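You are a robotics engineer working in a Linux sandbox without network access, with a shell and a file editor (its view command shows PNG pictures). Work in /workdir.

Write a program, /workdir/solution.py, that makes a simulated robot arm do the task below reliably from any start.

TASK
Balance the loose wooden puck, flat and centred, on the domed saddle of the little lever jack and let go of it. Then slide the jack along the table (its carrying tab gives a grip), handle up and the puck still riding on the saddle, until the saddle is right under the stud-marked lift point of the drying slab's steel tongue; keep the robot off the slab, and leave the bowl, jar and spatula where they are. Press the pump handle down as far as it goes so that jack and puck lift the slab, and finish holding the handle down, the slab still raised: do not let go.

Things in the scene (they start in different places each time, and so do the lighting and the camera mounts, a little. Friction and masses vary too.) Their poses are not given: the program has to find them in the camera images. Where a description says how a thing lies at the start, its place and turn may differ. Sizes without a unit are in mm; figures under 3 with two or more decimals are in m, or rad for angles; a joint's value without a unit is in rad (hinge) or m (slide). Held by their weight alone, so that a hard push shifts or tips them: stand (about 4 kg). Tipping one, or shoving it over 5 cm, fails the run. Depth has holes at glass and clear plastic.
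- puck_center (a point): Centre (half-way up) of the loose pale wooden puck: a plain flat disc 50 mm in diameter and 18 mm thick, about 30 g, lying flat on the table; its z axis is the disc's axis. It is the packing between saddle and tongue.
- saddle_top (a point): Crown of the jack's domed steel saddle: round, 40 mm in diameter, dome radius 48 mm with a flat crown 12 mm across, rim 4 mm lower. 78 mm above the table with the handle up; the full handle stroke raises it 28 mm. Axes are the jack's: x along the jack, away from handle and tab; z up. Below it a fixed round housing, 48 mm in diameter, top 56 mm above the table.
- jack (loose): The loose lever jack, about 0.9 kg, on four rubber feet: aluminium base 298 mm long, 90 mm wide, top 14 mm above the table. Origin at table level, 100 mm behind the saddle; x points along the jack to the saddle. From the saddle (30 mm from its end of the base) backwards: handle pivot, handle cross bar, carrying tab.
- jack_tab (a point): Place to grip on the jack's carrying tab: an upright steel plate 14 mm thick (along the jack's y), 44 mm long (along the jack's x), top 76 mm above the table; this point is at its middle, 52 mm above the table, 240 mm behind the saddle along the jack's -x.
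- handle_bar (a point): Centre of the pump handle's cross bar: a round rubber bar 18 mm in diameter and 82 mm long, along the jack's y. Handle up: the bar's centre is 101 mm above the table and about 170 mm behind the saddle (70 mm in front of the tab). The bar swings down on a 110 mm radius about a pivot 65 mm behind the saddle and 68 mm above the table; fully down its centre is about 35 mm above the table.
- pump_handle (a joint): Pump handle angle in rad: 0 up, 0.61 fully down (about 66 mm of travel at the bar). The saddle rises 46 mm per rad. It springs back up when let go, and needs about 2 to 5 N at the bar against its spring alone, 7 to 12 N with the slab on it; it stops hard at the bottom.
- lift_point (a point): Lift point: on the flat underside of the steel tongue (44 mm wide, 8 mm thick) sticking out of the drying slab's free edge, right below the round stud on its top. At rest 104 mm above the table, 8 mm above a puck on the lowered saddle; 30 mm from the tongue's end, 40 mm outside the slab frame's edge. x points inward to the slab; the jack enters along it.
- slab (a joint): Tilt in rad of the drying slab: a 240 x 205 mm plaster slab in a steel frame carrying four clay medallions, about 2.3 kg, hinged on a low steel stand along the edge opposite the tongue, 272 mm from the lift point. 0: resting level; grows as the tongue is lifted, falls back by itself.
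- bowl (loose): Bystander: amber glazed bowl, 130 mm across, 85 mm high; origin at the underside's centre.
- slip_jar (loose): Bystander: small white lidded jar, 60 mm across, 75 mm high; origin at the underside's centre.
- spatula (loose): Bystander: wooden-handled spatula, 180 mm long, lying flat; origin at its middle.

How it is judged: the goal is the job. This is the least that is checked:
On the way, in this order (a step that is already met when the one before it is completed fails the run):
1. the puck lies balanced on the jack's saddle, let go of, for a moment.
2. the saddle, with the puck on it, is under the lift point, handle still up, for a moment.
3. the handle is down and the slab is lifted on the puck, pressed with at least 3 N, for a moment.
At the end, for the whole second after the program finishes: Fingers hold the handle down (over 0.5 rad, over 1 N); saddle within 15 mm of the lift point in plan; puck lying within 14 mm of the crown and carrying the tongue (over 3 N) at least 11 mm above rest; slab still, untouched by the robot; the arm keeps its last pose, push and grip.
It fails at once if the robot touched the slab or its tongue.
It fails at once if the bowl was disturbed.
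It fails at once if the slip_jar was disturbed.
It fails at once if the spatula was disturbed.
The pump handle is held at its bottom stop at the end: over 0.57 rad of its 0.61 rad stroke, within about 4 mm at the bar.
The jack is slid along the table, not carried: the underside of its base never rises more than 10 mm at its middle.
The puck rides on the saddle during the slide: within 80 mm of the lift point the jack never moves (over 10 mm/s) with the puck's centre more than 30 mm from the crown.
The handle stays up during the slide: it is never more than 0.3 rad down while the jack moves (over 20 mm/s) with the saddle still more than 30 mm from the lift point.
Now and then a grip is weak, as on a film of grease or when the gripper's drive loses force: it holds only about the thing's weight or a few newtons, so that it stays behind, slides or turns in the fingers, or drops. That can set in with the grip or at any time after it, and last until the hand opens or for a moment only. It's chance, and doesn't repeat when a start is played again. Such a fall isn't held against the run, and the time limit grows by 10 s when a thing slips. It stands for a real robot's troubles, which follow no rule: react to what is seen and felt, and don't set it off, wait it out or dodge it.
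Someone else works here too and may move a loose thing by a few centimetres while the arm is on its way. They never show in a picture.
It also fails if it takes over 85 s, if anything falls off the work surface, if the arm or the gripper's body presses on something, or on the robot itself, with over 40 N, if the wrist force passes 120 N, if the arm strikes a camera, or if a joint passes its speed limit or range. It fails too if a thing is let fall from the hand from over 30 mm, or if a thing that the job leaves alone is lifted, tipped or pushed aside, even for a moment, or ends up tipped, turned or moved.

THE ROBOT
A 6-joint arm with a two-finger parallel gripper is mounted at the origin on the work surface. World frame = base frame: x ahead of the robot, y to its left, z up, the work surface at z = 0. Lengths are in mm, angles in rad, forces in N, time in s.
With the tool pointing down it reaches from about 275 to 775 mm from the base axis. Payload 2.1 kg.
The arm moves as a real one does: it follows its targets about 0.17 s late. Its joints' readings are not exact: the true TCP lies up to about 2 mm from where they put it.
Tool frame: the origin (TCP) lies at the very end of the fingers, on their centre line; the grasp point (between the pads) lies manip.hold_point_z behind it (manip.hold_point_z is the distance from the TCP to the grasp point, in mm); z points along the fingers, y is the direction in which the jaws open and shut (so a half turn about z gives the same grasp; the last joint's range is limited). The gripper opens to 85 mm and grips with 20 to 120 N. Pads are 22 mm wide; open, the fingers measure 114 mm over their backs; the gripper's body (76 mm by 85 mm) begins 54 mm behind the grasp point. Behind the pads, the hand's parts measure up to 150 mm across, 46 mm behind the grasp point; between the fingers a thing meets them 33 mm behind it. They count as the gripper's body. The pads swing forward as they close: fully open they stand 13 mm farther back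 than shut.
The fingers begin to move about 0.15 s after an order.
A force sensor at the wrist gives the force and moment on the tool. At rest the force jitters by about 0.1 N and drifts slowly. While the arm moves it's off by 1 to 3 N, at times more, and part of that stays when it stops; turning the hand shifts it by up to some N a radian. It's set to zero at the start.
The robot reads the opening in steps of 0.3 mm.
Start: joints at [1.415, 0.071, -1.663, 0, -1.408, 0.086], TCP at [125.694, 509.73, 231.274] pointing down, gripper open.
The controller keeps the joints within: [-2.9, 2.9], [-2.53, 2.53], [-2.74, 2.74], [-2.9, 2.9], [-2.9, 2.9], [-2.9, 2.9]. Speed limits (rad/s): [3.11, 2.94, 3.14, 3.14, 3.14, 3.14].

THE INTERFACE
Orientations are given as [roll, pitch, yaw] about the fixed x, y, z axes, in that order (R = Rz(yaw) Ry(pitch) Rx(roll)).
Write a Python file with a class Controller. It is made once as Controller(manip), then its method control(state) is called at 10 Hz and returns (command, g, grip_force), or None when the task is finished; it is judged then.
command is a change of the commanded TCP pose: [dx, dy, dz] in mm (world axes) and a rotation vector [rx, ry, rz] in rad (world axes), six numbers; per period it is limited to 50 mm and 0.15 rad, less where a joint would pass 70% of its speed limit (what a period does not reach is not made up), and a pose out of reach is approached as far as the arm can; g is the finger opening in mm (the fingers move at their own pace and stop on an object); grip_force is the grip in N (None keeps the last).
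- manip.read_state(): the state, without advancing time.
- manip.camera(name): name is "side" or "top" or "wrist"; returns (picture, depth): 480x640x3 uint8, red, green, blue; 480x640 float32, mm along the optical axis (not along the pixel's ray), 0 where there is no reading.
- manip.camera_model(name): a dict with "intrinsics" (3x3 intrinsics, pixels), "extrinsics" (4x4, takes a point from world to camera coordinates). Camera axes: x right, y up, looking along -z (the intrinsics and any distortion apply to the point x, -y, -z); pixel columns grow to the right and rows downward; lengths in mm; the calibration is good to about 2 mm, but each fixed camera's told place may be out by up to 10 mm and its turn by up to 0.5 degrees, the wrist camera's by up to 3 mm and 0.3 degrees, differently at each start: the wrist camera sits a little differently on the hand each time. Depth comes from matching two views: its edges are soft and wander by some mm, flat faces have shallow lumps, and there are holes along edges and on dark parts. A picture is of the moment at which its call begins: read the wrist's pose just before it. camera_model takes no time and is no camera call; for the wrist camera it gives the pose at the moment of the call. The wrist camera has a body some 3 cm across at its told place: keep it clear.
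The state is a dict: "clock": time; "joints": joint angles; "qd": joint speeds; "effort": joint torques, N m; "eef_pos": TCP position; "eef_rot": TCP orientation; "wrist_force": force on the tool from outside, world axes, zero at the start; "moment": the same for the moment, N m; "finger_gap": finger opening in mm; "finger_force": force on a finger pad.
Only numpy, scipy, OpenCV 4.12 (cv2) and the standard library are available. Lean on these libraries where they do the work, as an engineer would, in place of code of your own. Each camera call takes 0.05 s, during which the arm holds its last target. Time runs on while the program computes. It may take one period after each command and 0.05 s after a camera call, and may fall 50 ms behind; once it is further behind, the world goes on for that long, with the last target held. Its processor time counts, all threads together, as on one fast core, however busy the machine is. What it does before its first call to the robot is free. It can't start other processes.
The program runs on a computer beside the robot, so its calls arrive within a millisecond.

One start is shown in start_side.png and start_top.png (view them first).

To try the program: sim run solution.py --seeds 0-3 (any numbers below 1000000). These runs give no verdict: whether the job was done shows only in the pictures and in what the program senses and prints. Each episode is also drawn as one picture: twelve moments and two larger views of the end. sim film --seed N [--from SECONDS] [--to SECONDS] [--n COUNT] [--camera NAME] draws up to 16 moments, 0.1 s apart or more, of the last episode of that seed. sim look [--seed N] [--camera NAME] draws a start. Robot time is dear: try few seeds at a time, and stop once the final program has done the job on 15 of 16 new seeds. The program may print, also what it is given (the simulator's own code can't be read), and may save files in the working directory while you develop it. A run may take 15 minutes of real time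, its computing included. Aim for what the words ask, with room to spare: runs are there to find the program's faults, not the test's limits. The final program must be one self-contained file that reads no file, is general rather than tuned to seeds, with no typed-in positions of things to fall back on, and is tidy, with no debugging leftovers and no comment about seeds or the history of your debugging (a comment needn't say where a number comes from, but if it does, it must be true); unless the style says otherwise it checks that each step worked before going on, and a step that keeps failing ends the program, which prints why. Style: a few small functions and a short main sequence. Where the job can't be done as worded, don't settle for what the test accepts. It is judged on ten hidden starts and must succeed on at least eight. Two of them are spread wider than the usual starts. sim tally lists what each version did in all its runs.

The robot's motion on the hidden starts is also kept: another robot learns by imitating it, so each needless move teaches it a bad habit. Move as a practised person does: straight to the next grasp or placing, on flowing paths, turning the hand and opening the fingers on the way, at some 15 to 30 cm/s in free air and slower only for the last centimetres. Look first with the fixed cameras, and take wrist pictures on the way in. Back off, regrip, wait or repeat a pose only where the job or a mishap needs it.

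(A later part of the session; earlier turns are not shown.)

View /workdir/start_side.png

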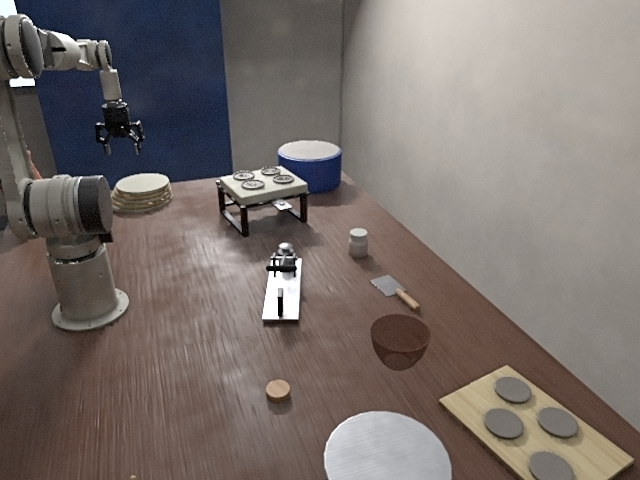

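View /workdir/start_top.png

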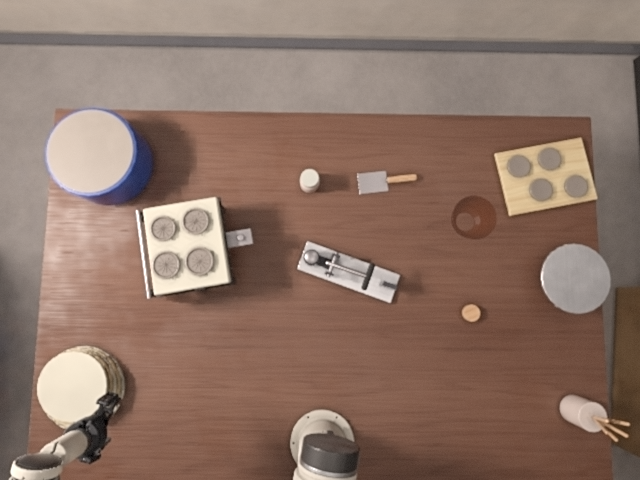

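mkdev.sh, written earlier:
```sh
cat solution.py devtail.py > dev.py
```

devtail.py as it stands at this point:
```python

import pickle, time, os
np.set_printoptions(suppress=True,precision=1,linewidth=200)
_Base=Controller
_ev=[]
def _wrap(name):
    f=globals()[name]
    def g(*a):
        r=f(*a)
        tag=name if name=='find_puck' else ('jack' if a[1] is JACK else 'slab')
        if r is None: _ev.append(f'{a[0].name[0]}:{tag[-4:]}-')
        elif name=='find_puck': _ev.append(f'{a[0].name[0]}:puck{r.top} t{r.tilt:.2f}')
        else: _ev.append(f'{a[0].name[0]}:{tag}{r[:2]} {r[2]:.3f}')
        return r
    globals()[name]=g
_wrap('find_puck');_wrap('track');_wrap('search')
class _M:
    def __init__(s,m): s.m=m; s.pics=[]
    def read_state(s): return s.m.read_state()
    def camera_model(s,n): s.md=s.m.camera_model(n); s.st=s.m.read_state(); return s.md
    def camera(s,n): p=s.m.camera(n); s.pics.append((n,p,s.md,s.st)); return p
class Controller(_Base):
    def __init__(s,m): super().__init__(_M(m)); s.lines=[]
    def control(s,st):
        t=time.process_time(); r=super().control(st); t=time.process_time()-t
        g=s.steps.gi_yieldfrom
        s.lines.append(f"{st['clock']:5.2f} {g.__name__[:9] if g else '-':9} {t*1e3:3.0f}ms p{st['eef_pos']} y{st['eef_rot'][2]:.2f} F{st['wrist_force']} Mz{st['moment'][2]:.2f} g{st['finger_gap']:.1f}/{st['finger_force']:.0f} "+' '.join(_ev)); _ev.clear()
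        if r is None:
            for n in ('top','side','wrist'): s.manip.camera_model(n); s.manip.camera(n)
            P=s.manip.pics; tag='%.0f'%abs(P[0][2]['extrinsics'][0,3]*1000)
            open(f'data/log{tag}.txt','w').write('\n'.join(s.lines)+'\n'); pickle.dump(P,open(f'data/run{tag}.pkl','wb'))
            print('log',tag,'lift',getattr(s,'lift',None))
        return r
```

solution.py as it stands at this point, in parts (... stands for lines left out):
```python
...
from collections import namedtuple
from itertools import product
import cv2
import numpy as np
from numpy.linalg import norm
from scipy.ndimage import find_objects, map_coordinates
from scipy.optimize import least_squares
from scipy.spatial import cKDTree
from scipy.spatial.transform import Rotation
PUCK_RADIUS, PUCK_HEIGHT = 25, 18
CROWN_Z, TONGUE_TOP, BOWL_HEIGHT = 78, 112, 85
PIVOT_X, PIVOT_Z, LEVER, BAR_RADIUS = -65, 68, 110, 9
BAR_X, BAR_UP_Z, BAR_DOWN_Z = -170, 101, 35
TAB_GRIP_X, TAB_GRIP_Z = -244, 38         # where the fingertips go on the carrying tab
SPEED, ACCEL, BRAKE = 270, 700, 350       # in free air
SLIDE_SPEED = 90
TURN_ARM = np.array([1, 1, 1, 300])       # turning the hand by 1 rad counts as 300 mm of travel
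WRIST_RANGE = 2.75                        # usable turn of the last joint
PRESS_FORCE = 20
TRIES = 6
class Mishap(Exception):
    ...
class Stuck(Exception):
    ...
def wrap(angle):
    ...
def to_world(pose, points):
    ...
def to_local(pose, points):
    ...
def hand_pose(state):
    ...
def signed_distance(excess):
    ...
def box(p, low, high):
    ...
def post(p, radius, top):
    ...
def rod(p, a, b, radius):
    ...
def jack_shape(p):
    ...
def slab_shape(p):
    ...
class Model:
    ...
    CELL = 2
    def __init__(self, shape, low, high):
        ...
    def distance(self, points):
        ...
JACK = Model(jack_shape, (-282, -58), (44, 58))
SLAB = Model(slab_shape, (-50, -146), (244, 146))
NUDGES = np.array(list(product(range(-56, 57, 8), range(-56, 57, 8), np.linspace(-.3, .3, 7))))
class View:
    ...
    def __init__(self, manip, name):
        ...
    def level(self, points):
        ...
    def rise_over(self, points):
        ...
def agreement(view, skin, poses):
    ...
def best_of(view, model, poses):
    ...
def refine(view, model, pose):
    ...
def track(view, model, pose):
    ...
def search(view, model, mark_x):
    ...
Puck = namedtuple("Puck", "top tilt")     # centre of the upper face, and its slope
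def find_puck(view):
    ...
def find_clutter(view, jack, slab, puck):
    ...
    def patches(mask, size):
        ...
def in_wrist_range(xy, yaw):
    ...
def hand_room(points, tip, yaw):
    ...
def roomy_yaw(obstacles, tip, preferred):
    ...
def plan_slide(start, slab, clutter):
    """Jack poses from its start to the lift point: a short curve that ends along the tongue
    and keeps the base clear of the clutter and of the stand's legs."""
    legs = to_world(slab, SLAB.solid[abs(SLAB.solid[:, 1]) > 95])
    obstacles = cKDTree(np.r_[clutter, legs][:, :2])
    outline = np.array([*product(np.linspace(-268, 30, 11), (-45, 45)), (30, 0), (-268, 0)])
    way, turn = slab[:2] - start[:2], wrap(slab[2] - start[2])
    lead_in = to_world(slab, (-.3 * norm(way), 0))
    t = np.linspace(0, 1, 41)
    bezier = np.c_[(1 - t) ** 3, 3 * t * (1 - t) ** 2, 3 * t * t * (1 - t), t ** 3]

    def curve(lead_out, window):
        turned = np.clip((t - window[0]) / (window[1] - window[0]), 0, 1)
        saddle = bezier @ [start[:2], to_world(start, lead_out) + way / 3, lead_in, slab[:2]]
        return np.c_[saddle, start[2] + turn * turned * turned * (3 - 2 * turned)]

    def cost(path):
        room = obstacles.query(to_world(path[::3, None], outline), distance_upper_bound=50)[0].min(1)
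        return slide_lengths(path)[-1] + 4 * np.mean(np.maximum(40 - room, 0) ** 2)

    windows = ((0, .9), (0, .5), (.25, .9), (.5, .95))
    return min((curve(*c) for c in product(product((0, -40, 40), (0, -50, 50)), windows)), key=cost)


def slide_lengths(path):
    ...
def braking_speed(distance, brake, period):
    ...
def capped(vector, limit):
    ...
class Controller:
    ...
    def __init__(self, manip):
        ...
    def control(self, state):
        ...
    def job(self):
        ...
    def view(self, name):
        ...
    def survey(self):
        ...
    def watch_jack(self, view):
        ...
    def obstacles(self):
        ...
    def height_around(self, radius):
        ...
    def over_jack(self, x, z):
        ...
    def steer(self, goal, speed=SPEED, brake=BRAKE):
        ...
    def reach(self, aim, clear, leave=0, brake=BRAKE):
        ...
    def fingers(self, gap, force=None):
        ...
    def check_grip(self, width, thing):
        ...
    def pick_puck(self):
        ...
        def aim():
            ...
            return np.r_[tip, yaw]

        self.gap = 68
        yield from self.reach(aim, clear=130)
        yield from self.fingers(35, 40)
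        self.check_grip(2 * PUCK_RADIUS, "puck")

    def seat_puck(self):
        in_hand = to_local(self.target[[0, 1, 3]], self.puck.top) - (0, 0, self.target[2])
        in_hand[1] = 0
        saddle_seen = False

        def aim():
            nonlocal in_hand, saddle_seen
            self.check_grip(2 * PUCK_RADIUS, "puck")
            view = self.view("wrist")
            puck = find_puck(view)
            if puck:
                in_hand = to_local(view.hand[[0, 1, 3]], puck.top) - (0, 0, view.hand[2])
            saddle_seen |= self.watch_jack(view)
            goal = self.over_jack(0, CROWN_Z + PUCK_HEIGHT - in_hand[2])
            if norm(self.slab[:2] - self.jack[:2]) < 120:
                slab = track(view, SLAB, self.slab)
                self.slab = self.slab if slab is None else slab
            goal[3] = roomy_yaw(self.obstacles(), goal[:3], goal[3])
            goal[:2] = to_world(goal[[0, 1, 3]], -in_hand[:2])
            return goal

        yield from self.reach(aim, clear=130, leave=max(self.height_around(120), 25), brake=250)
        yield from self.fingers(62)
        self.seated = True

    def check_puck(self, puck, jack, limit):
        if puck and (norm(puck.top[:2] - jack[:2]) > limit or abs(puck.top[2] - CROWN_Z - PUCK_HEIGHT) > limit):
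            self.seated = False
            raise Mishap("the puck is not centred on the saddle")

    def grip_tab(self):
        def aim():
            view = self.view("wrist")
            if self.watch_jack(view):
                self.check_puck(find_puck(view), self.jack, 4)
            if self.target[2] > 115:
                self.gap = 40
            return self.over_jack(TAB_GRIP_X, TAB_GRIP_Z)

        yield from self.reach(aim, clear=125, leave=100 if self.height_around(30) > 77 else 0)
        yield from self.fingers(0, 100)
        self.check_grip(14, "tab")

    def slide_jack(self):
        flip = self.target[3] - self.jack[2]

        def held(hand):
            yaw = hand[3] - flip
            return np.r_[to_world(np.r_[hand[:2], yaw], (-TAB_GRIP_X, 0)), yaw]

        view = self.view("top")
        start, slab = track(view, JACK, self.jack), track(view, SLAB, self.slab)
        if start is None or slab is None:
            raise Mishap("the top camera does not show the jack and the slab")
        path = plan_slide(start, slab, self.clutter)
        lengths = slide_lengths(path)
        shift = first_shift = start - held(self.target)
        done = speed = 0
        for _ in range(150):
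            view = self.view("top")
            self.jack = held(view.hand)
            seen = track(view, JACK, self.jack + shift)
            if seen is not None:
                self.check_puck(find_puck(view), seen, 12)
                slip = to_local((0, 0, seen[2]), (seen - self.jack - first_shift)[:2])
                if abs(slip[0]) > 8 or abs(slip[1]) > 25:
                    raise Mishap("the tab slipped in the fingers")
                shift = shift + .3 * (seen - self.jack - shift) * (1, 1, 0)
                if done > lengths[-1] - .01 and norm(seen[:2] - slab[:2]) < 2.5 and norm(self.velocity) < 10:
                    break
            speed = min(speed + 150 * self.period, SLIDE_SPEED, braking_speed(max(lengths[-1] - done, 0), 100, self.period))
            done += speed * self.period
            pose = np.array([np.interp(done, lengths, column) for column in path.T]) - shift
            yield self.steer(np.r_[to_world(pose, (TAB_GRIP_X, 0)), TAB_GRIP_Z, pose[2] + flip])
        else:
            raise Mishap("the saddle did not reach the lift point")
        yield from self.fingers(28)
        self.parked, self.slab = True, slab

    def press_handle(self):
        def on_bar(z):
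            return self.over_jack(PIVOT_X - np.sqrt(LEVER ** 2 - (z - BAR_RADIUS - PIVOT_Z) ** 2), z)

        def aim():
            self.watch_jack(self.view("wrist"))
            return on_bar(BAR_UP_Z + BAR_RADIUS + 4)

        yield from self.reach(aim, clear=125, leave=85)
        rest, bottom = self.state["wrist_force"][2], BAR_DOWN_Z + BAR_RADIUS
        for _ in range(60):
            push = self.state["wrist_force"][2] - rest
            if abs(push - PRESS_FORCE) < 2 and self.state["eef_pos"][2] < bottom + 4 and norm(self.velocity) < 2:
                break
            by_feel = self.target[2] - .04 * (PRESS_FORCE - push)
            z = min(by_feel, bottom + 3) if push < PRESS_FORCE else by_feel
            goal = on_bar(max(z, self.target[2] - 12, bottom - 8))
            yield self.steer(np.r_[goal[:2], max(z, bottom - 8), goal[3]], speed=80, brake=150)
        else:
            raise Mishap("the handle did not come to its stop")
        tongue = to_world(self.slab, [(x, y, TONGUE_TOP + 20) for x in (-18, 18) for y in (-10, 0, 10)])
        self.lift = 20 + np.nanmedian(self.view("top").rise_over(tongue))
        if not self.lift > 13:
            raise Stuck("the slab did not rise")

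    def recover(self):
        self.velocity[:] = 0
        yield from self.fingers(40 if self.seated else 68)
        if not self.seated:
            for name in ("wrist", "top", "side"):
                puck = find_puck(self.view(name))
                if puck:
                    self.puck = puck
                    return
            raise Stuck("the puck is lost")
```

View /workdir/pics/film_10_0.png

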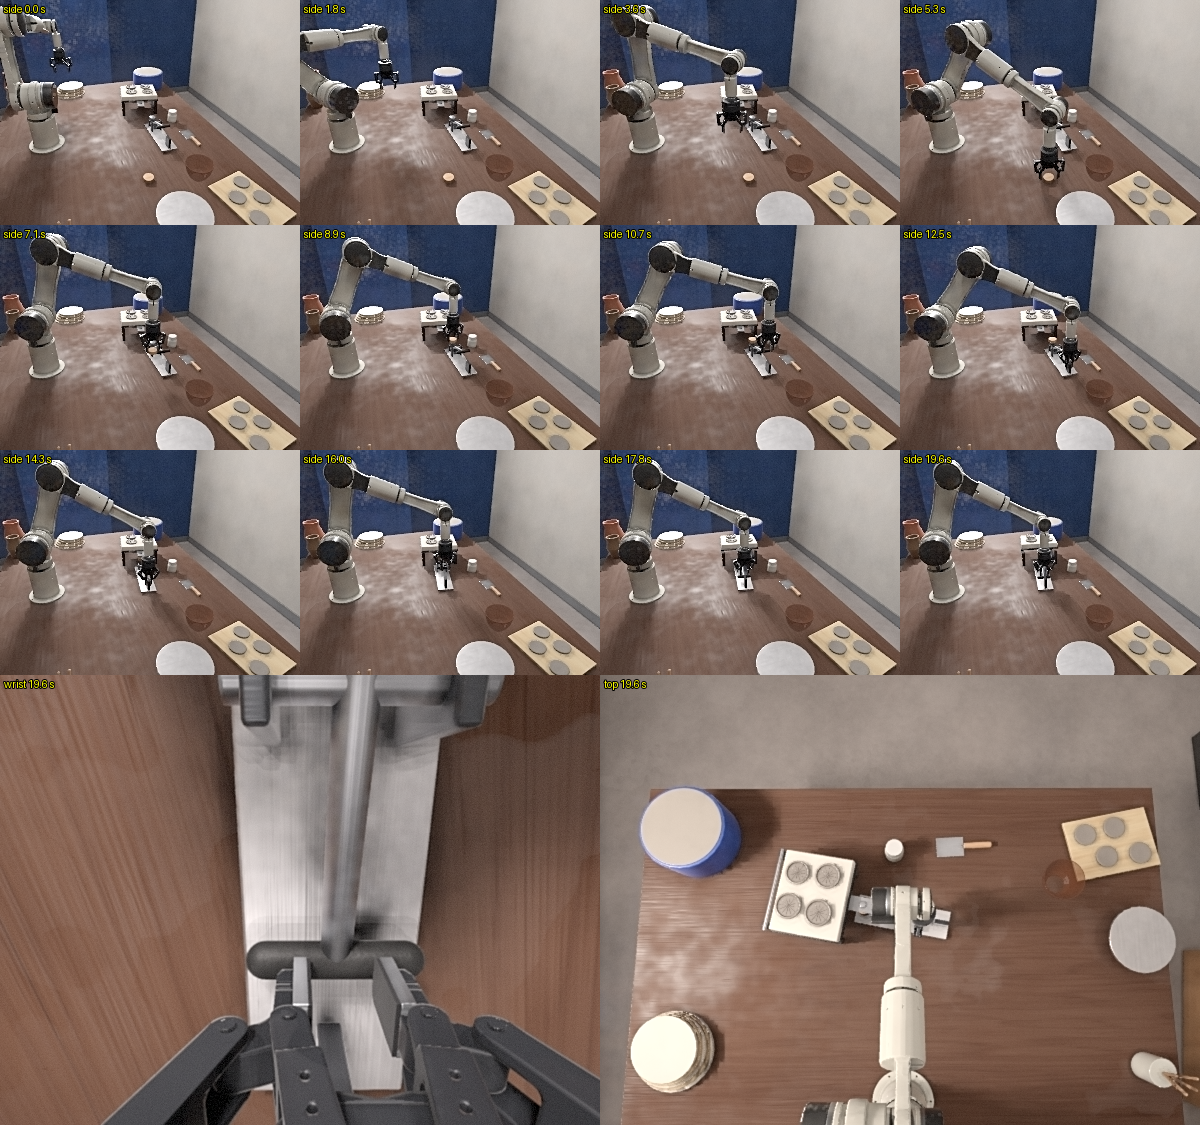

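```bash
cd /workdir; rm data/run*; python3 - <<'E'
s=open('solution.py').read()
a=s.index('    def seat_puck'); b=s.index('    def check_puck')
s=s[:a]+'''    def seat_puck(self):
        in_hand = to_local(self.target[[0, 1, 3]], self.puck.top) - (0, 0, self.target[2])

        def tongue_overlap():
            return PUCK_RADIUS + 6 - slab_shape(to_local(self.slab, [(*self.jack[:2], 108)]))[0]

        def aim(sidestep=True):
            nonlocal in_hand
            self.check_grip(2 * PUCK_RADIUS, "puck")
            view = self.view("wrist")
            puck = find_puck(view)
            if puck:
                in_hand = to_local(view.hand[[0, 1, 3]], puck.top) - (0, 0, view.hand[2])
            if norm(to_local(self.jack, view.hand[:2]) - (-100, 0)) < 220:
                self.watch_jack(view)
            if tongue_overlap() > -30 and norm(self.slab[:2] - view.hand[:2]) < 130:
                slab = track(view, SLAB, self.slab)
                self.slab = self.slab if slab is None else slab
            goal = self.over_jack(0, CROWN_Z + PUCK_HEIGHT + 1 - in_hand[2])
            goal[3] = roomy_yaw(self.obstacles(), goal[:3], goal[3])
            goal[:2] = to_world(goal[[0, 1, 3]], -in_hand[:2])
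            if sidestep:
                goal[:2] -= capped(self.slab[:2] - self.jack[:2], max(tongue_overlap(), 0))
            return goal

        yield from self.reach(aim, clear=130, leave=max(self.height_around(120), 25), brake=250)
        if tongue_overlap() > 0:
            yield from self.reach(lambda: aim(sidestep=False), clear=self.target[2], brake=100)
        yield from self.touch_down()
        yield from self.fingers(62)
        self.seated = True

    def touch_down(self):
        rest, floor = self.state["wrist_force"][2], self.target - (0, 0, 6, 0)
        while self.state["wrist_force"][2] - rest < 2:
            if self.target[2] < floor[2] + .1:
                raise Mishap("the puck did not meet the saddle")
            yield self.steer(floor, speed=7)

'''+s[b:]
s=s.replace('''        path = plan_slide(start''','''        start[2] = self.jack[2]
        path = plan_slide(start''')
a=s.index('    def press_handle'); b=s.index('    def recover')
s=s[:a]+'''    def press_handle(self):
        def on_bar(z):
            """Fingertips at height z on the bar, following its swing and its roll under them."""
            slope = np.arcsin((z - BAR_RADIUS - PIVOT_Z) / LEVER)
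            return self.over_jack(PIVOT_X - LEVER * np.cos(slope) + BAR_RADIUS * slope, z)

        def aim():
            self.watch_jack(self.view("wrist"))
            return on_bar(BAR_UP_Z + BAR_RADIUS + 2)

        yield from self.reach(aim, clear=125, leave=85)
        rest, bottom = self.state["wrist_force"][2], BAR_DOWN_Z + BAR_RADIUS
        for _ in range(60):
            lacking = PRESS_FORCE - (self.state["wrist_force"][2] - rest)
            if abs(lacking) < 3 and self.state["eef_pos"][2] < bottom + 3 and norm(self.velocity) < 3:
                break
            z = max(self.target[2] - .06 * lacking, bottom - 8)
            if lacking > 0:
                z = min(z, bottom)
            goal = on_bar(max(z, self.target[2] - 8))
            goal[2] = z
            yield self.steer(goal, speed=80, brake=150)
        else:
            raise Mishap("the handle did not come to its stop")
        edge = to_world(self.slab, [(60, y, 146) for y in range(-105, 106, 5)])
        rise = self.view("top").rise_over(edge)
        self.lift = np.median(rise[rise < 50]) * 272 / 212
        if not self.lift > 13:
            raise Stuck("the slab did not rise")

'''+s[b:]
s=s.replace('''    def curve(lead_out, window):''','''    def curve(lead_out, window, askew):''').replace("start[2] + turn * turned","start[2] + (turn + askew) * turned")
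s=s.replace("""        return slide_lengths(path)[-1] + 4 * np.mean(np.maximum(40 - room, 0) ** 2)
""","""        askew = abs(wrap(path[-1, 2] - slab[2]))
        return slide_lengths(path)[-1] + 1000 * askew + 4 * np.mean(np.maximum(40 - room, 0) ** 2)
""")
s=s.replace("""    return min((curve(*c) for c in product(product((0, -40, 40), (0, -50, 50)), windows)), key=cost)""","""    crowded = obstacles.query(to_world(slab, outline))[0].min() < 30
    choices = product(product((0, -40), (0, -50, 50)), windows, (0, -.2, .2) if crowded else (0,))
    return min((curve(*choice) for choice in choices), key=cost)""")
open('solution.py','w').write(s)
s=open('devtail.py').read()
s=s.replace("pickle.dump(P,","pickle.dump(P[:1]+P[-12:],")
open('devtail.py','w').write(s)
E
sh mkdev.sh; sim run dev.py --seeds 6; sim run dev.py --seeds 12; sim run dev.py --seeds 35;  sim run dev.py --seeds 2
```

```text
seed 6: ran (20.82 s, 0.12 s of it while the program computed)
  peaks (forces smoothed over 0.04 s; joint_speed as a share of its limit): {'wrist_N': 20.67, 'joint_speed': 0.29}
  printed:
    Holding the handle down, slab raised.
    log 4302 lift 20.35439599360953
seed 6 drawn, picture: /workdir/pics/film_11_6.png
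1 run
seed 12: ran (21.41 s, 0.21 s of it while the program computed)
  peaks (forces smoothed over 0.04 s; joint_speed as a share of its limit): {'wrist_N': 23.0, 'joint_speed': 0.26}
  printed:
    Holding the handle down, slab raised.
    log 13511 lift 21.36688709310097
seed 12 drawn, picture: /workdir/pics/film_12_12.png
1 run
seed 35: ran (21.42 s, 0.27 s of it while the program computed)
  peaks (forces smoothed over 0.04 s; joint_speed as a share of its limit): {'wrist_N': 21.46, 'joint_speed': 0.27}; upsets: ['puck was moved 22 mm at 3.5 s']
  printed:
    Holding the handle down, slab raised.
    log 31805 lift 20.352592448900857
seed 35 drawn, picture: /workdir/pics/film_13_35.png
1 run
seed 2: ran (20.25 s)
  peaks (forces smoothed over 0.04 s; joint_speed as a share of its limit): {'wrist_N': 20.09, 'joint_speed': 0.28}; upsets: ['puck was moved 19 mm at 3.0 s']
  printed:
    Holding the handle down, slab raised.
    log 1002 lift 21.42276465757616
seed 2 drawn, picture: /workdir/pics/film_14_2.png
1 run
```

```bash
cd /workdir; sed -n '60,95p' data/log4302.txt | cut -c1-220; echo; grep -E 'slide|press' data/log13511.txt| cut -c1-200; echo; sed -n '28,56p' data/log31805.txt | cut -c1-200
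```

```text
 7.35 seat_puck 114ms p[526.5 -66.8 131.9] y1.49 F[-1.1 -0.1  1.2] Mz-0.03 g48.2/41 w:puck[527.2 -66.7 147.5] t0.01 w:jack[576.1 111. ] 1.557
 7.50 seat_puck 116ms p[537.2 -28.2 131.9] y1.51 F[-0.3 -1.4 -1.8] Mz-0.02 g48.2/41 w:puck[537.8 -27.9 147.4] t0.01 w:jack[575.7 111.7] 1.557
 7.65 seat_puck  88ms p[547.3   8.  131.8] y1.52 F[-0.1  0.2 -1.2] Mz-0.01 g48.2/41 w:puck[548.5   8.2 147.3] t0.01 w:jack[575.4 111.2] 1.557
 7.80 seat_puck 121ms p[555.8  39.4 131.7] y1.53 F[-0.6 -0.2 -0. ] Mz-0.01 g48.2/41 w:puck[556.2  39.6 147.2] t0.00 w:jack[575.3 111.3] 1.558
 7.95 seat_puck 105ms p[562.6  65.2 131.5] y1.54 F[-0.4 -0.6 -0.1] Mz-0.00 g48.2/41 w:puck[564.   65.2 147.1] t0.01 w:jack[575.1 111.1] 1.558 w:slab-
 8.10 seat_puck 147ms p[567.9  85.2 130.7] y1.55 F[-1.1 -1.1 -0.6] Mz-0.02 g48.2/41 w:puck[569.3  85.6 146.3] t0.00 w:jack[575.1 111.1] 1.559 w:slab[588.7 169.1] 1.684
 8.25 seat_puck 103ms p[571.2  99.5 129.4] y1.55 F[ 0.5  0.8 -1.1] Mz0.00 g48.2/41 w:puck[572.   99.6 145. ] t0.00 w:jack- w:slab[588.4 169. ] 1.681
 8.40 seat_puck 108ms p[572.9 104.7 117.7] y1.56 F[-0.6  0.7 -0.1] Mz-0.01 g48.2/41 w:puck[574.6 105.2 133.2] t0.00 w:jack- w:slab[588. 169.] 1.682
 8.55 seat_puck 178ms p[572.9 105.4 100.5] y1.56 F[-0.8  0.1  0.5] Mz-0.00 g48.2/41 w:puck[574.3 106.  116. ] t0.00 w:jack- w:slab[587.3 168.1] 1.672
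 8.70 seat_puck 100ms p[572.2 105.3  88.1] y1.56 F[-0.4 -0.   0.6] Mz0.00 g48.2/41 w:puck[573.9 107.3 103.6] t0.00 w:jack- w:slab[587.4 167.6] 1.667
 8.85 seat_puck 107ms p[572.4 105.3  83. ] y1.56 F[-0.7  0.   0.1] Mz-0.00 g48.2/41 w:puck- w:jack- w:slab[587.2 167.5] 1.665
 9.00 seat_puck 263ms p[572.2 104.1  81.7] y1.56 F[-0.1  0.6  0.1] Mz-0.00 g48.2/41 w:puck[573.5 106.4  97.2] t0.00 w:jack- w:slab[587.7 167.1] 1.660 w:puck[573.7 106.   97. ] t0.00 w:jack- w:slab[587.5 167.1] 1.660
 9.20 seat_puck 156ms p[572.1 103.4  81.4] y1.56 F[-0.3 -0.2 -0.1] Mz-0.00 g48.2/41 w:puck[572.4 105.4  96.9] t0.00 w:jack- w:slab[587.5 167. ] 1.660
 9.35 seat_puck 111ms p[573.3 106.4  81.7] y1.56 F[ 0.4  0.  -0.8] Mz-0.01 g48.2/41 w:puck[574.2 107.4  97.2] t0.00 w:jack- w:slab[587.1 167.5] 1.665
 9.50 seat_puck 115ms p[574.5 108.6  81.5] y1.56 F[-0.1 -0.7 -0.5] Mz-0.03 g48.2/41 w:puck- w:jack- w:slab[587.  167.7] 1.666
 9.65 seat_puck   0ms p[574.3 109.7  81.3] y1.56 F[-0.1 -0.  -0.3] Mz-0.02 g48.2/41 
 9.75 seat_puck   0ms p[574.3 110.   81.3] y1.56 F[-0.5 -0.5 -0.3] Mz-0.01 g48.2/41 
 9.85 seat_puck   0ms p[574.6 110.1  80.9] y1.56 F[-0.4  0.  -0.3] Mz-0.00 g48.2/41 
 9.95 seat_puck   0ms p[574.6 110.1  80.4] y1.56 F[-1.9 -0.5  9.6] Mz-0.00 g48.2/42 
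10.05 seat_puck   0ms p[574.8 110.1  80.3] y1.56 F[-2.5 -0.5 12.5] Mz0.00 g48.2/42 
10.15 seat_puck   0ms p[574.9 110.2  79.8] y1.56 F[0.3 0.2 1. ] Mz0.00 g54.3/0 
10.25 grip_tab   50ms p[574.2 110.   78.6] y1.56 F[-0.3 -0.1  0.2] Mz-0.01 g62.0/0 w:jack-
10.40 grip_tab   49ms p[573.8 109.9  78.5] y1.56 F[-0.6  0.1 -0.7] Mz-0.02 g62.0/0 w:jack-
10.55 grip_tab   48ms p[573.4 109.8  90.1] y1.56 F[ 0.5  0.9 -0.7] Mz-0.01 g62.0/0 w:jack-
10.70 grip_tab   56ms p[574.7 109.7 109.5] y1.56 F[ 1.  -0.6  0.1] Mz-0.01 g62.0/0 w:jack[574.8 111. ] 1.557 w:puck[574.9 111.5  96.1] t0.00
10.85 grip_tab   56ms p[574.7  97.1 121.8] y1.56 F[0.3 0.6 1.1] Mz0.01 g62.0/0 w:jack[574.7 111.1] 1.560 w:puck[575.7 110.4  96.1] t0.00
11.00 grip_tab   64ms p[574.8  68.5 125.2] y1.56 F[-0.   1.2  1.6] Mz0.01 g48.9/0 w:jack[575.1 111.3] 1.558 w:puck[576.2 110.5  96.1] t0.00
11.15 grip_tab   66ms p[574.2  30.3 125.5] y1.56 F[2.  1.5 0.6] Mz0.01 g39.9/0 w:jack[575.  111.4] 1.560 w:puck[576.4 110.2  96.1] t0.00
11.30 grip_tab   55ms p[573.7 -10.  125.7] y1.56 F[-0.9 -0.5  0. ] Mz-0.01 g39.9/0 w:jack[575.1 111.4] 1.561 w:puck-
11.45 grip_tab   52ms p[573.1 -49.3 125.8] y1.56 F[-0.6  0.7  0.4] Mz0.00 g39.9/0 w:jack[575.3 111.5] 1.560 w:puck-
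11.60 grip_tab   60ms p[572.8 -82.4 125.8] y1.56 F[-0.4 -0.8  0.7] Mz-0.00 g39.9/0 w:jack[575.8 111.4] 1.559 w:puck-
11.75 grip_tab   60ms p[ 572.6 -107.4  124.9] y1.56 F[ 0.6 -0.5  1.4] Mz-0.01 g39.9/0 w:jack[575.7 111.3] 1.561 w:puck-
11.90 grip_tab   66ms p[ 573.4 -123.6  112.1] y1.56 F[-1.3 -0.9  2.1] Mz-0.00 g39.9/0 w:jack[575.9 111.3] 1.561 w:puck-
12.05 grip_tab   71ms p[ 573.3 -130.7   86.7] y1.56 F[-1.6 -0.8  0.3] Mz-0.01 g39.9/0 w:jack[576.1 111.2] 1.560 w:puck-
12.20 grip_tab   80ms p[ 572.8 -131.9   62.5] y1.56 F[-0.3  0.2  0.8] Mz-0.02 g39.9/0 w:jack[575.8 111.2] 1.563 w:puck-
12.35 grip_tab   62ms p[ 573.1 -132.1   46.6] y1.56 F[ 0.4 -1.3  0.8] Mz-0.02 g39.9/0 w:jack[575.6 111.4] 1.564 w:puck-

12.30 slide_jac 434ms p[ 654.7 -149.8   38.4] y1.72 F[-2.3  1.9 12.3] Mz-0.07 g13.1/99 t:jack[615.5  92.7] 1.712 t:slab[455.1 263.7] 1.498 t:jack[616.5  93.4] 1.723 t:puck[615.5  93.5  96.1] t0.03
12.56 slide_jac 121ms p[ 654.7 -149.8   38.4] y1.72 F[0.2 1.1 7.7] Mz-0.03 g13.1/98 t:jack[614.9  91.7] 1.716 t:puck[612.5  93.1  96.4] t0.02
12.71 slide_jac 111ms p[ 653.8 -149.4   38.4] y1.72 F[ 5.9 -5.9  5.6] Mz-0.14 g13.1/98 t:jack[615.4  93.3] 1.715 t:puck[613.2  93.7  95.4] t0.02
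12.86 slide_jac 105ms p[ 649.5 -145.6   38.4] y1.72 F[ 6.1 -8.3  6.8] Mz-0.39 g13.1/98 t:jack[612.5  96.8] 1.710 t:puck[611.2  97.6  94.8] t0.09
13.01 slide_jac  81ms p[ 642.8 -139.2   38.4] y1.72 F[ 6.7 -6.8  6.1] Mz-0.47 g13.1/98 t:jack[605.5 103.6] 1.713 t:puck[604.4 104.9  94.9] t0.06
13.16 slide_jac  74ms p[ 633.9 -131.5   38.5] y1.72 F[ 6.3 -6.4  4.9] Mz-0.48 g13.1/98 t:jack[597.6 112.2] 1.703 t:puck[595.5 111.8  95.2] t0.07
13.31 slide_jac  86ms p[ 624.  -123.5   38.5] y1.72 F[ 6.7 -5.4  3.7] Mz-0.48 g13.1/98 t:jack[588.6 120.6] 1.701 t:puck[586.  118.7  94.5] t0.04
13.46 slide_jac 156ms p[ 613.4 -115.7   38.5] y1.72 F[ 5.9 -5.7  3.7] Mz-0.52 g13.1/98 t:jack[576.6 128.3] 1.714 t:puck[574.9 127.1  94.2] t0.11
13.61 slide_jac 115ms p[ 602.4 -108.1   38.5] y1.72 F[ 7.3 -5.   3.9] Mz-0.51 g13.1/98 t:jack[564.9 134.8] 1.709 t:puck[564.6 133.3  93.7] t0.07
13.76 slide_jac 116ms p[ 591.3 -100.4   38.5] y1.72 F[ 6.5 -5.7  3.9] Mz-0.53 g13.1/98 t:jack[554.3 142.6] 1.707 t:puck[554.  140.9  95.3] t0.01
13.91 slide_jac  70ms p[580.5 -92.4  38.5] y1.72 F[ 5.3 -5.7  5.4] Mz-0.49 g13.1/98 t:jack[543.4 150.9] 1.707 t:puck[541.6 150.4  94.3] t0.05
14.06 slide_jac 117ms p[569.7 -84.3  38.5] y1.72 F[ 7.1 -5.9  4.5] Mz-0.49 g13.1/98 t:jack[534.  159.7] 1.702 t:puck[533.8 156.6  94.4] t0.08
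14.21 slide_jac  80ms p[558.9 -76.2  38.5] y1.72 F[ 7.7 -5.4  4. ] Mz-0.48 g13.1/98 t:jack[523.5 166.8] 1.717 t:puck[523.4 167.   94.7] t0.04
14.36 slide_jac  63ms p[547.8 -68.5  38.5] y1.71 F[ 5.8 -6.6  3.9] Mz-0.44 g13.1/98 t:jack[512.8 174.6] 1.708 t:puck[512.  172.8  94.8] t0.05
14.51 slide_jac  78ms p[536.2 -61.6  38.5] y1.70 F[ 5.5 -4.2  4.1] Mz-0.38 g13.1/98 t:jack[504.  180.8] 1.685 t:puck[501.1 182.3  95.7] t0.07
14.66 slide_jac 105ms p[524.4 -55.3  38.5] y1.69 F[ 5.6 -3.8  3.6] Mz-0.34 g13.1/98 t:jack[496.4 188. ] 1.663 t:puck[494.  187.4  95.3] t0.05
14.81 slide_jac  76ms p[512.5 -49.2  38.5] y1.67 F[ 5.7 -5.5  4.7] Mz-0.27 g13.1/98 t:jack[488.2 195.7] 1.639 t:puck[487.7 193.6  94.9] t0.05
14.96 slide_jac  74ms p[500.5 -43.2  38.5] y1.64 F[ 5.  -6.1  3.1] Mz-0.24 g13.1/98 t:jack[481.9 202.7] 1.625 t:puck[482.5 199.4  94.4] t0.06
15.11 slide_jac 129ms p[488.7 -37.2  38.5] y1.62 F[ 4.8 -5.2  3.4] Mz-0.21 g13.1/98 t:jack[476.9 209. ] 1.592 t:puck-
15.26 slide_jac  66ms p[477.2 -30.9  38.5] y1.59 F[ 5.2 -5.2  3.9] Mz-0.17 g13.1/98 t:jack[473.6 214.2] 1.548 t:puck[472.9 212.9  96.1] t0.13
15.41 slide_jac 112ms p[465.9 -24.   38.5] y1.56 F[ 4.4 -4.7  3.3] Mz-0.19 g13.1/98 t:jack[467.4 223.1] 1.542 t:puck[468.1 218.   95.3] t0.14
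15.56 slide_jac  77ms p[455.2 -15.8  38.5] y1.54 F[ 3.8 -6.1  2.7] Mz-0.15 g13.1/98 t:jack[462.2 228.1] 1.502 t:puck-
15.71 slide_jac  88ms p[446.3  -6.6  38.5] y1.51 F[ 2.6 -7.6  2.3] Mz-0.10 g13.1/98 t:jack[458.9 236.8] 1.493 t:puck-
15.86 slide_jac 142ms p[440.9   3.4  38.4] y1.50 F[ 0.8 -8.2  3.1] Mz-0.03 g13.1/98 t:jack[457.3 246.7] 1.467 t:puck-
16.01 slide_jac  72ms p[439.1  11.9  38.4] y1.50 F[ 0.9 -8.9  7.5] Mz-0.11 g13.1/98 t:jack[453.3 257. ] 1.551 t:puck-
16.16 slide_jac  67ms p[438.8  16.9  38.4] y1.50 F[-0.  -9.8  8.7] Mz-0.08 g13.1/98 t:jack[452.7 264.5] 1.552 t:puck-
16.31 slide_jac 161ms p[438.8  17.7  38.4] y1.50 F[ -2.1 -10.4  10.8] Mz-0.03 g13.1/99 t:jack[453.6 265.5] 1.532 t:puck-
16.46 slide_jac   0ms p[438.8  17.6  38.4] y1.50 F[-7.4 -4.8 15.5] Mz-0.05 g13.1/99 
16.56 slide_jac   0ms p[439.2  18.1  38.1] y1.50 F[-0.2  0.3  0.5] Mz0.00 g18.8/0 
16.66 press_han 116ms p[439.1  18.2  37.7] y1.50 F[-0.1  0.   0.4] Mz0.01 g27.8/0 w:jack[456.3 261.4] 1.502
16.81 press_han  80ms p[439.   18.2  38.3] y1.50 F[-0.5 -0.3 -0.6] Mz-0.00 g28.1/0 w:jack[456.2 261.4] 1.502
16.96 press_han  58ms p[438.9  18.2  51. ] y1.50 F[-0.1  0.5 -0.7] Mz0.01 g28.1/0 w:jack[456.3 261.4] 1.501
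17.11 press_han  88ms p[440.3  18.4  78. ] y1.50 F[-0.4  0.3 -0.2] Mz0.01 g28.1/0 w:jack[457.1 261.2] 1.497
17.26 press_han  75ms p[440.8  19.2 102. ] y1.50 F[-0.2 -1.1 -0.2] Mz0.02 g28.1/0 w:jack[457.3 261.4] 1.496
17.41 press_han  68ms p[441.5  32.  117.4] y1.50 F[-2.1 -0.6  1.3] Mz-0.00 g28.1/0 w:jack[457.4 261.4] 1.494
17.56 press_han  64ms p[443.   56.5 124.2] y1.50 F[-0.3  1.   0.5] Mz0.03 g28.1/0 w:jack[456.7 261.3] 1.496
17.71 press_han  80ms p[443.8  77.9 125.2] y1.50 F[-0.6 -0.9  0.8] Mz0.00 g28.1/0 w:jack[456.8 261.3] 1.495
17.86 press_han  58ms p[444.   90.8 124.3] y1.50 F[-2.3  0.   0.6] Mz0.01 g28.1/0 w:jack[456.5 261.3] 1.496
18.01 press_han  76ms p[444.3  94.5 116.4] y1.50 F[-0.4 -0.2  0.9] Mz0.01 g28.1/0 w:jack[456.6 261.4] 1.495
18.16 press_han  72ms p[444.   94.8 112.6] y1.49 F[-0.6  0.1 -0.2] Mz0.01 g28.1/0 w:jack[456.5 261.5] 1.495
18.31 press_han   0ms p[444.5  95.2 111.8] y1.49 F[-0.4  0.8  0.7] Mz0.01 g28.1/0 
18.41 press_han   1ms p[444.6  94.2 105.8] y1.50 F[ 0.9 -4.2  5.7] Mz0.06 g28.1/2 
18.51 press_han   0ms p[444.3  91.2  97. ] y1.50 F[ 2.8 -2.1  2.6] Mz0.05 g28.1/2 
18.61 press_han   0ms p[444.1  89.1  88.6] y1.49 F[ 2.4 -0.6  7.8] Mz0.03 g28.1/3 
18.71 press_han   0ms p[444.1  87.8  80.9] y1.49 F[3.1 0.9 8.5] Mz0.02 g28.1/4 
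18.81 press_han   1ms p[444.   87.2  72.9] y1.49 F[ 1.9 -0.2  8.6] Mz0.03 g28.1/4 
18.91 press_han   0ms p[444.  87.  65.] y1.49 F[ 1.4 -0.7  8.4] Mz0.03 g28.1/4 
19.01 press_han   0ms p[444.   87.3  57.7] y1.49 F[2.  1.6 8.7] Mz0.03 g28.1/4 
19.11 press_han   0ms p[444.1  88.1  51.8] y1.49 F[ 1.7 -0.6  9.5] Mz0.02 g28.1/4 
19.21 press_han   0ms p[444.1  88.7  47.5] y1.49 F[2.1 2.3 8.9] Mz0.02 g28.1/4 
19.31 press_han   0ms p[444.1  89.1  45.2] y1.49 F[1.8 2.4 9.1] Mz0.02 g28.1/4 
19.41 press_han   0ms p[444.2  89.3  44.2] y1.49 F[1.6 2.4 9.5] Mz0.01 g28.1/4 
19.51 press_han   0ms p[444.2  89.4  43.5] y1.49 F[1.2 2.2 9.3] Mz0.02 g28.1/4 
19.61 press_han   0ms p[444.2  89.6  42.8] y1.49 F[0.9 2.2 9.1] Mz0.02 g28.1/4 
19.71 press_han   1ms p[444.3  89.7  42.3] y1.49 F[ 0.2  0.7 14.5] Mz0.02 g28.1/7 
19.81 press_han   0ms p[444.3  89.8  42. ] y1.49 F[-0.3 -0.6 18.3] Mz0.04 g28.1/9 

 2.91 pick_puck   5ms p[390.1 -98.3 229.7] y1.33 F[ 1.   0.4 -0.6] Mz0.01 g68.0/0 
 3.01 pick_puck   3ms p[ 400.6 -123.   225.1] y1.33 F[-0.7 -1.9 -0.2] Mz0.00 g68.0/0 
 3.11 pick_puck   5ms p[ 411.2 -147.8  219.4] y1.33 F[-1.4 -1.2  2.1] Mz0.00 g68.0/0 
 3.21 pick_puck   3ms p[ 421.8 -172.6  213.2] y1.33 F[-0.2 -0.7 -0.2] Mz-0.01 g68.0/0 
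 3.31 pick_puck 269ms p[ 432.5 -197.4  206.8] y1.33 F[-2.6  0.4 -2.6] Mz-0.01 g68.0/0 w:puck-
 3.57 pick_puck  39ms p[ 448.3 -236.7  194.7] y1.33 F[-0.9  1.3 -0.6] Mz-0.00 g68.0/0 w:puck-
 3.72 pick_puck  39ms p[ 463.4 -265.6  191.7] y1.33 F[ 0.5  0.4 -0.7] Mz-0.00 g68.0/0 w:puck-
 3.87 pick_puck  52ms p[ 478.5 -301.9  180.8] y1.33 F[-0.9 -0.  -0.4] Mz-0.00 g68.0/0 w:puck-
 4.02 pick_puck  41ms p[ 494.5 -339.   170.7] y1.33 F[ 2.6  2.  -0.5] Mz0.00 g68.0/0 w:puck[ 537.3 -465.5   17.9] t0.01
 4.17 pick_puck  38ms p[ 509.4 -374.1  160.7] y1.33 F[-1.5  0.7 -0.4] Mz0.00 g68.0/0 w:puck[ 537.5 -465.2   17.9] t0.00
 4.32 pick_puck  61ms p[ 520.4 -406.8  154.3] y1.33 F[-1.2 -0.  -1.2] Mz-0.01 g68.0/0 w:puck[ 538.7 -465.5   17.9] t0.01
 4.47 pick_puck  45ms p[ 528.6 -433.3  146. ] y1.33 F[-0.2 -0.6  0.3] Mz-0.00 g68.0/0 w:puck[ 538.2 -464.5   17.9] t0.00
 4.62 pick_puck  68ms p[ 534.6 -451.9  125.1] y1.33 F[-1.4 -0.9  1.4] Mz-0.00 g68.0/0 w:puck[ 538.8 -464.8   17.9] t0.00
 4.77 pick_puck  66ms p[ 537.6 -461.6   92. ] y1.33 F[-1.3 -0.2 -0.6] Mz-0.00 g68.0/0 w:puck[ 538.6 -464.9   17.9] t0.00
 4.92 pick_puck 103ms p[ 539.2 -464.2   59.9] y1.33 F[0.4 1.6 0.6] Mz0.01 g68.0/0 w:puck[ 539.  -464.9   17.9] t0.00
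 5.07 pick_puck  52ms p[ 539.2 -464.5   33.4] y1.33 F[ 0.2  0.2 -0.5] Mz0.01 g68.0/0 w:puck[ 538.8 -464.7   17.9] t0.00
 5.22 pick_puck  53ms p[ 539.1 -464.7   14.4] y1.33 F[0.  0.2 0.4] Mz-0.00 g68.0/0 w:puck[ 538.9 -465.1   17.9] t0.00
 5.37 pick_puck  61ms p[ 538.9 -464.6    4.8] y1.33 F[-0.5 -0.  -0.9] Mz-0.00 g68.0/0 w:puck[ 538.8 -464.9   17.9] t0.00
 5.52 pick_puck  63ms p[ 538.9 -464.9    2.9] y1.33 F[-0.4 -0.   0.4] Mz0.00 g68.0/0 w:puck[ 538.9 -465.    17.9] t0.00
 5.67 pick_puck   0ms p[ 539.  -465.1    2.8] y1.33 F[-0.2  0.1  0.6] Mz0.01 g68.0/0 
 5.77 pick_puck   0ms p[ 539.  -465.     2.6] y1.33 F[-0.6  0.2  0.3] Mz0.01 g62.3/0 
 5.87 pick_puck   0ms p[ 539.1 -465.1    2.7] y1.33 F[-2.8  1.3  8.2] Mz0.01 g48.2/41 
 5.97 seat_puck  57ms p[ 539.1 -465.2    2.7] y1.33 F[-1.2  2.2  9.5] Mz0.01 g48.2/40 w:puck[ 539.9 -465.2   17.9] t0.00
 6.12 seat_puck  65ms p[ 539.  -465.1    2.9] y1.33 F[-0.3  0.1 -1.6] Mz0.01 g48.2/41 w:puck[ 539.9 -465.1   18. ] t0.00
 6.27 seat_puck  73ms p[ 537.8 -464.1   13.8] y1.33 F[-0.2 -0.2 -2. ] Mz-0.01 g48.2/41 w:puck[ 538.3 -464.2   28.9] t0.00
 6.42 seat_puck  84ms p[ 539.1 -465.1   43.6] y1.33 F[-0.3  0.7  0. ] Mz0.00 g48.2/41 w:puck[ 540.1 -465.4   58.7] t0.00
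 6.57 seat_puck  83ms p[ 539.6 -465.1   75.9] y1.33 F[ 0.4 -1.5  0.5] Mz-0.01 g48.2/41 w:puck[ 539.9 -465.3   91.2] t0.01
 6.72 seat_puck  79ms p[ 538.2 -453.2   99.3] y1.34 F[-0.3 -1.2 -2.1] Mz0.01 g48.2/41 w:puck[ 538.8 -453.3  114.6] t0.01
 6.87 seat_puck 163ms p[ 535.6 -426.4  116.2] y1.37 F[-0.7  0.1 -0.9] Mz0.01 g48.2/41 w:puck[ 536.  -426.6  131.6] t0.01 w:jack-
```

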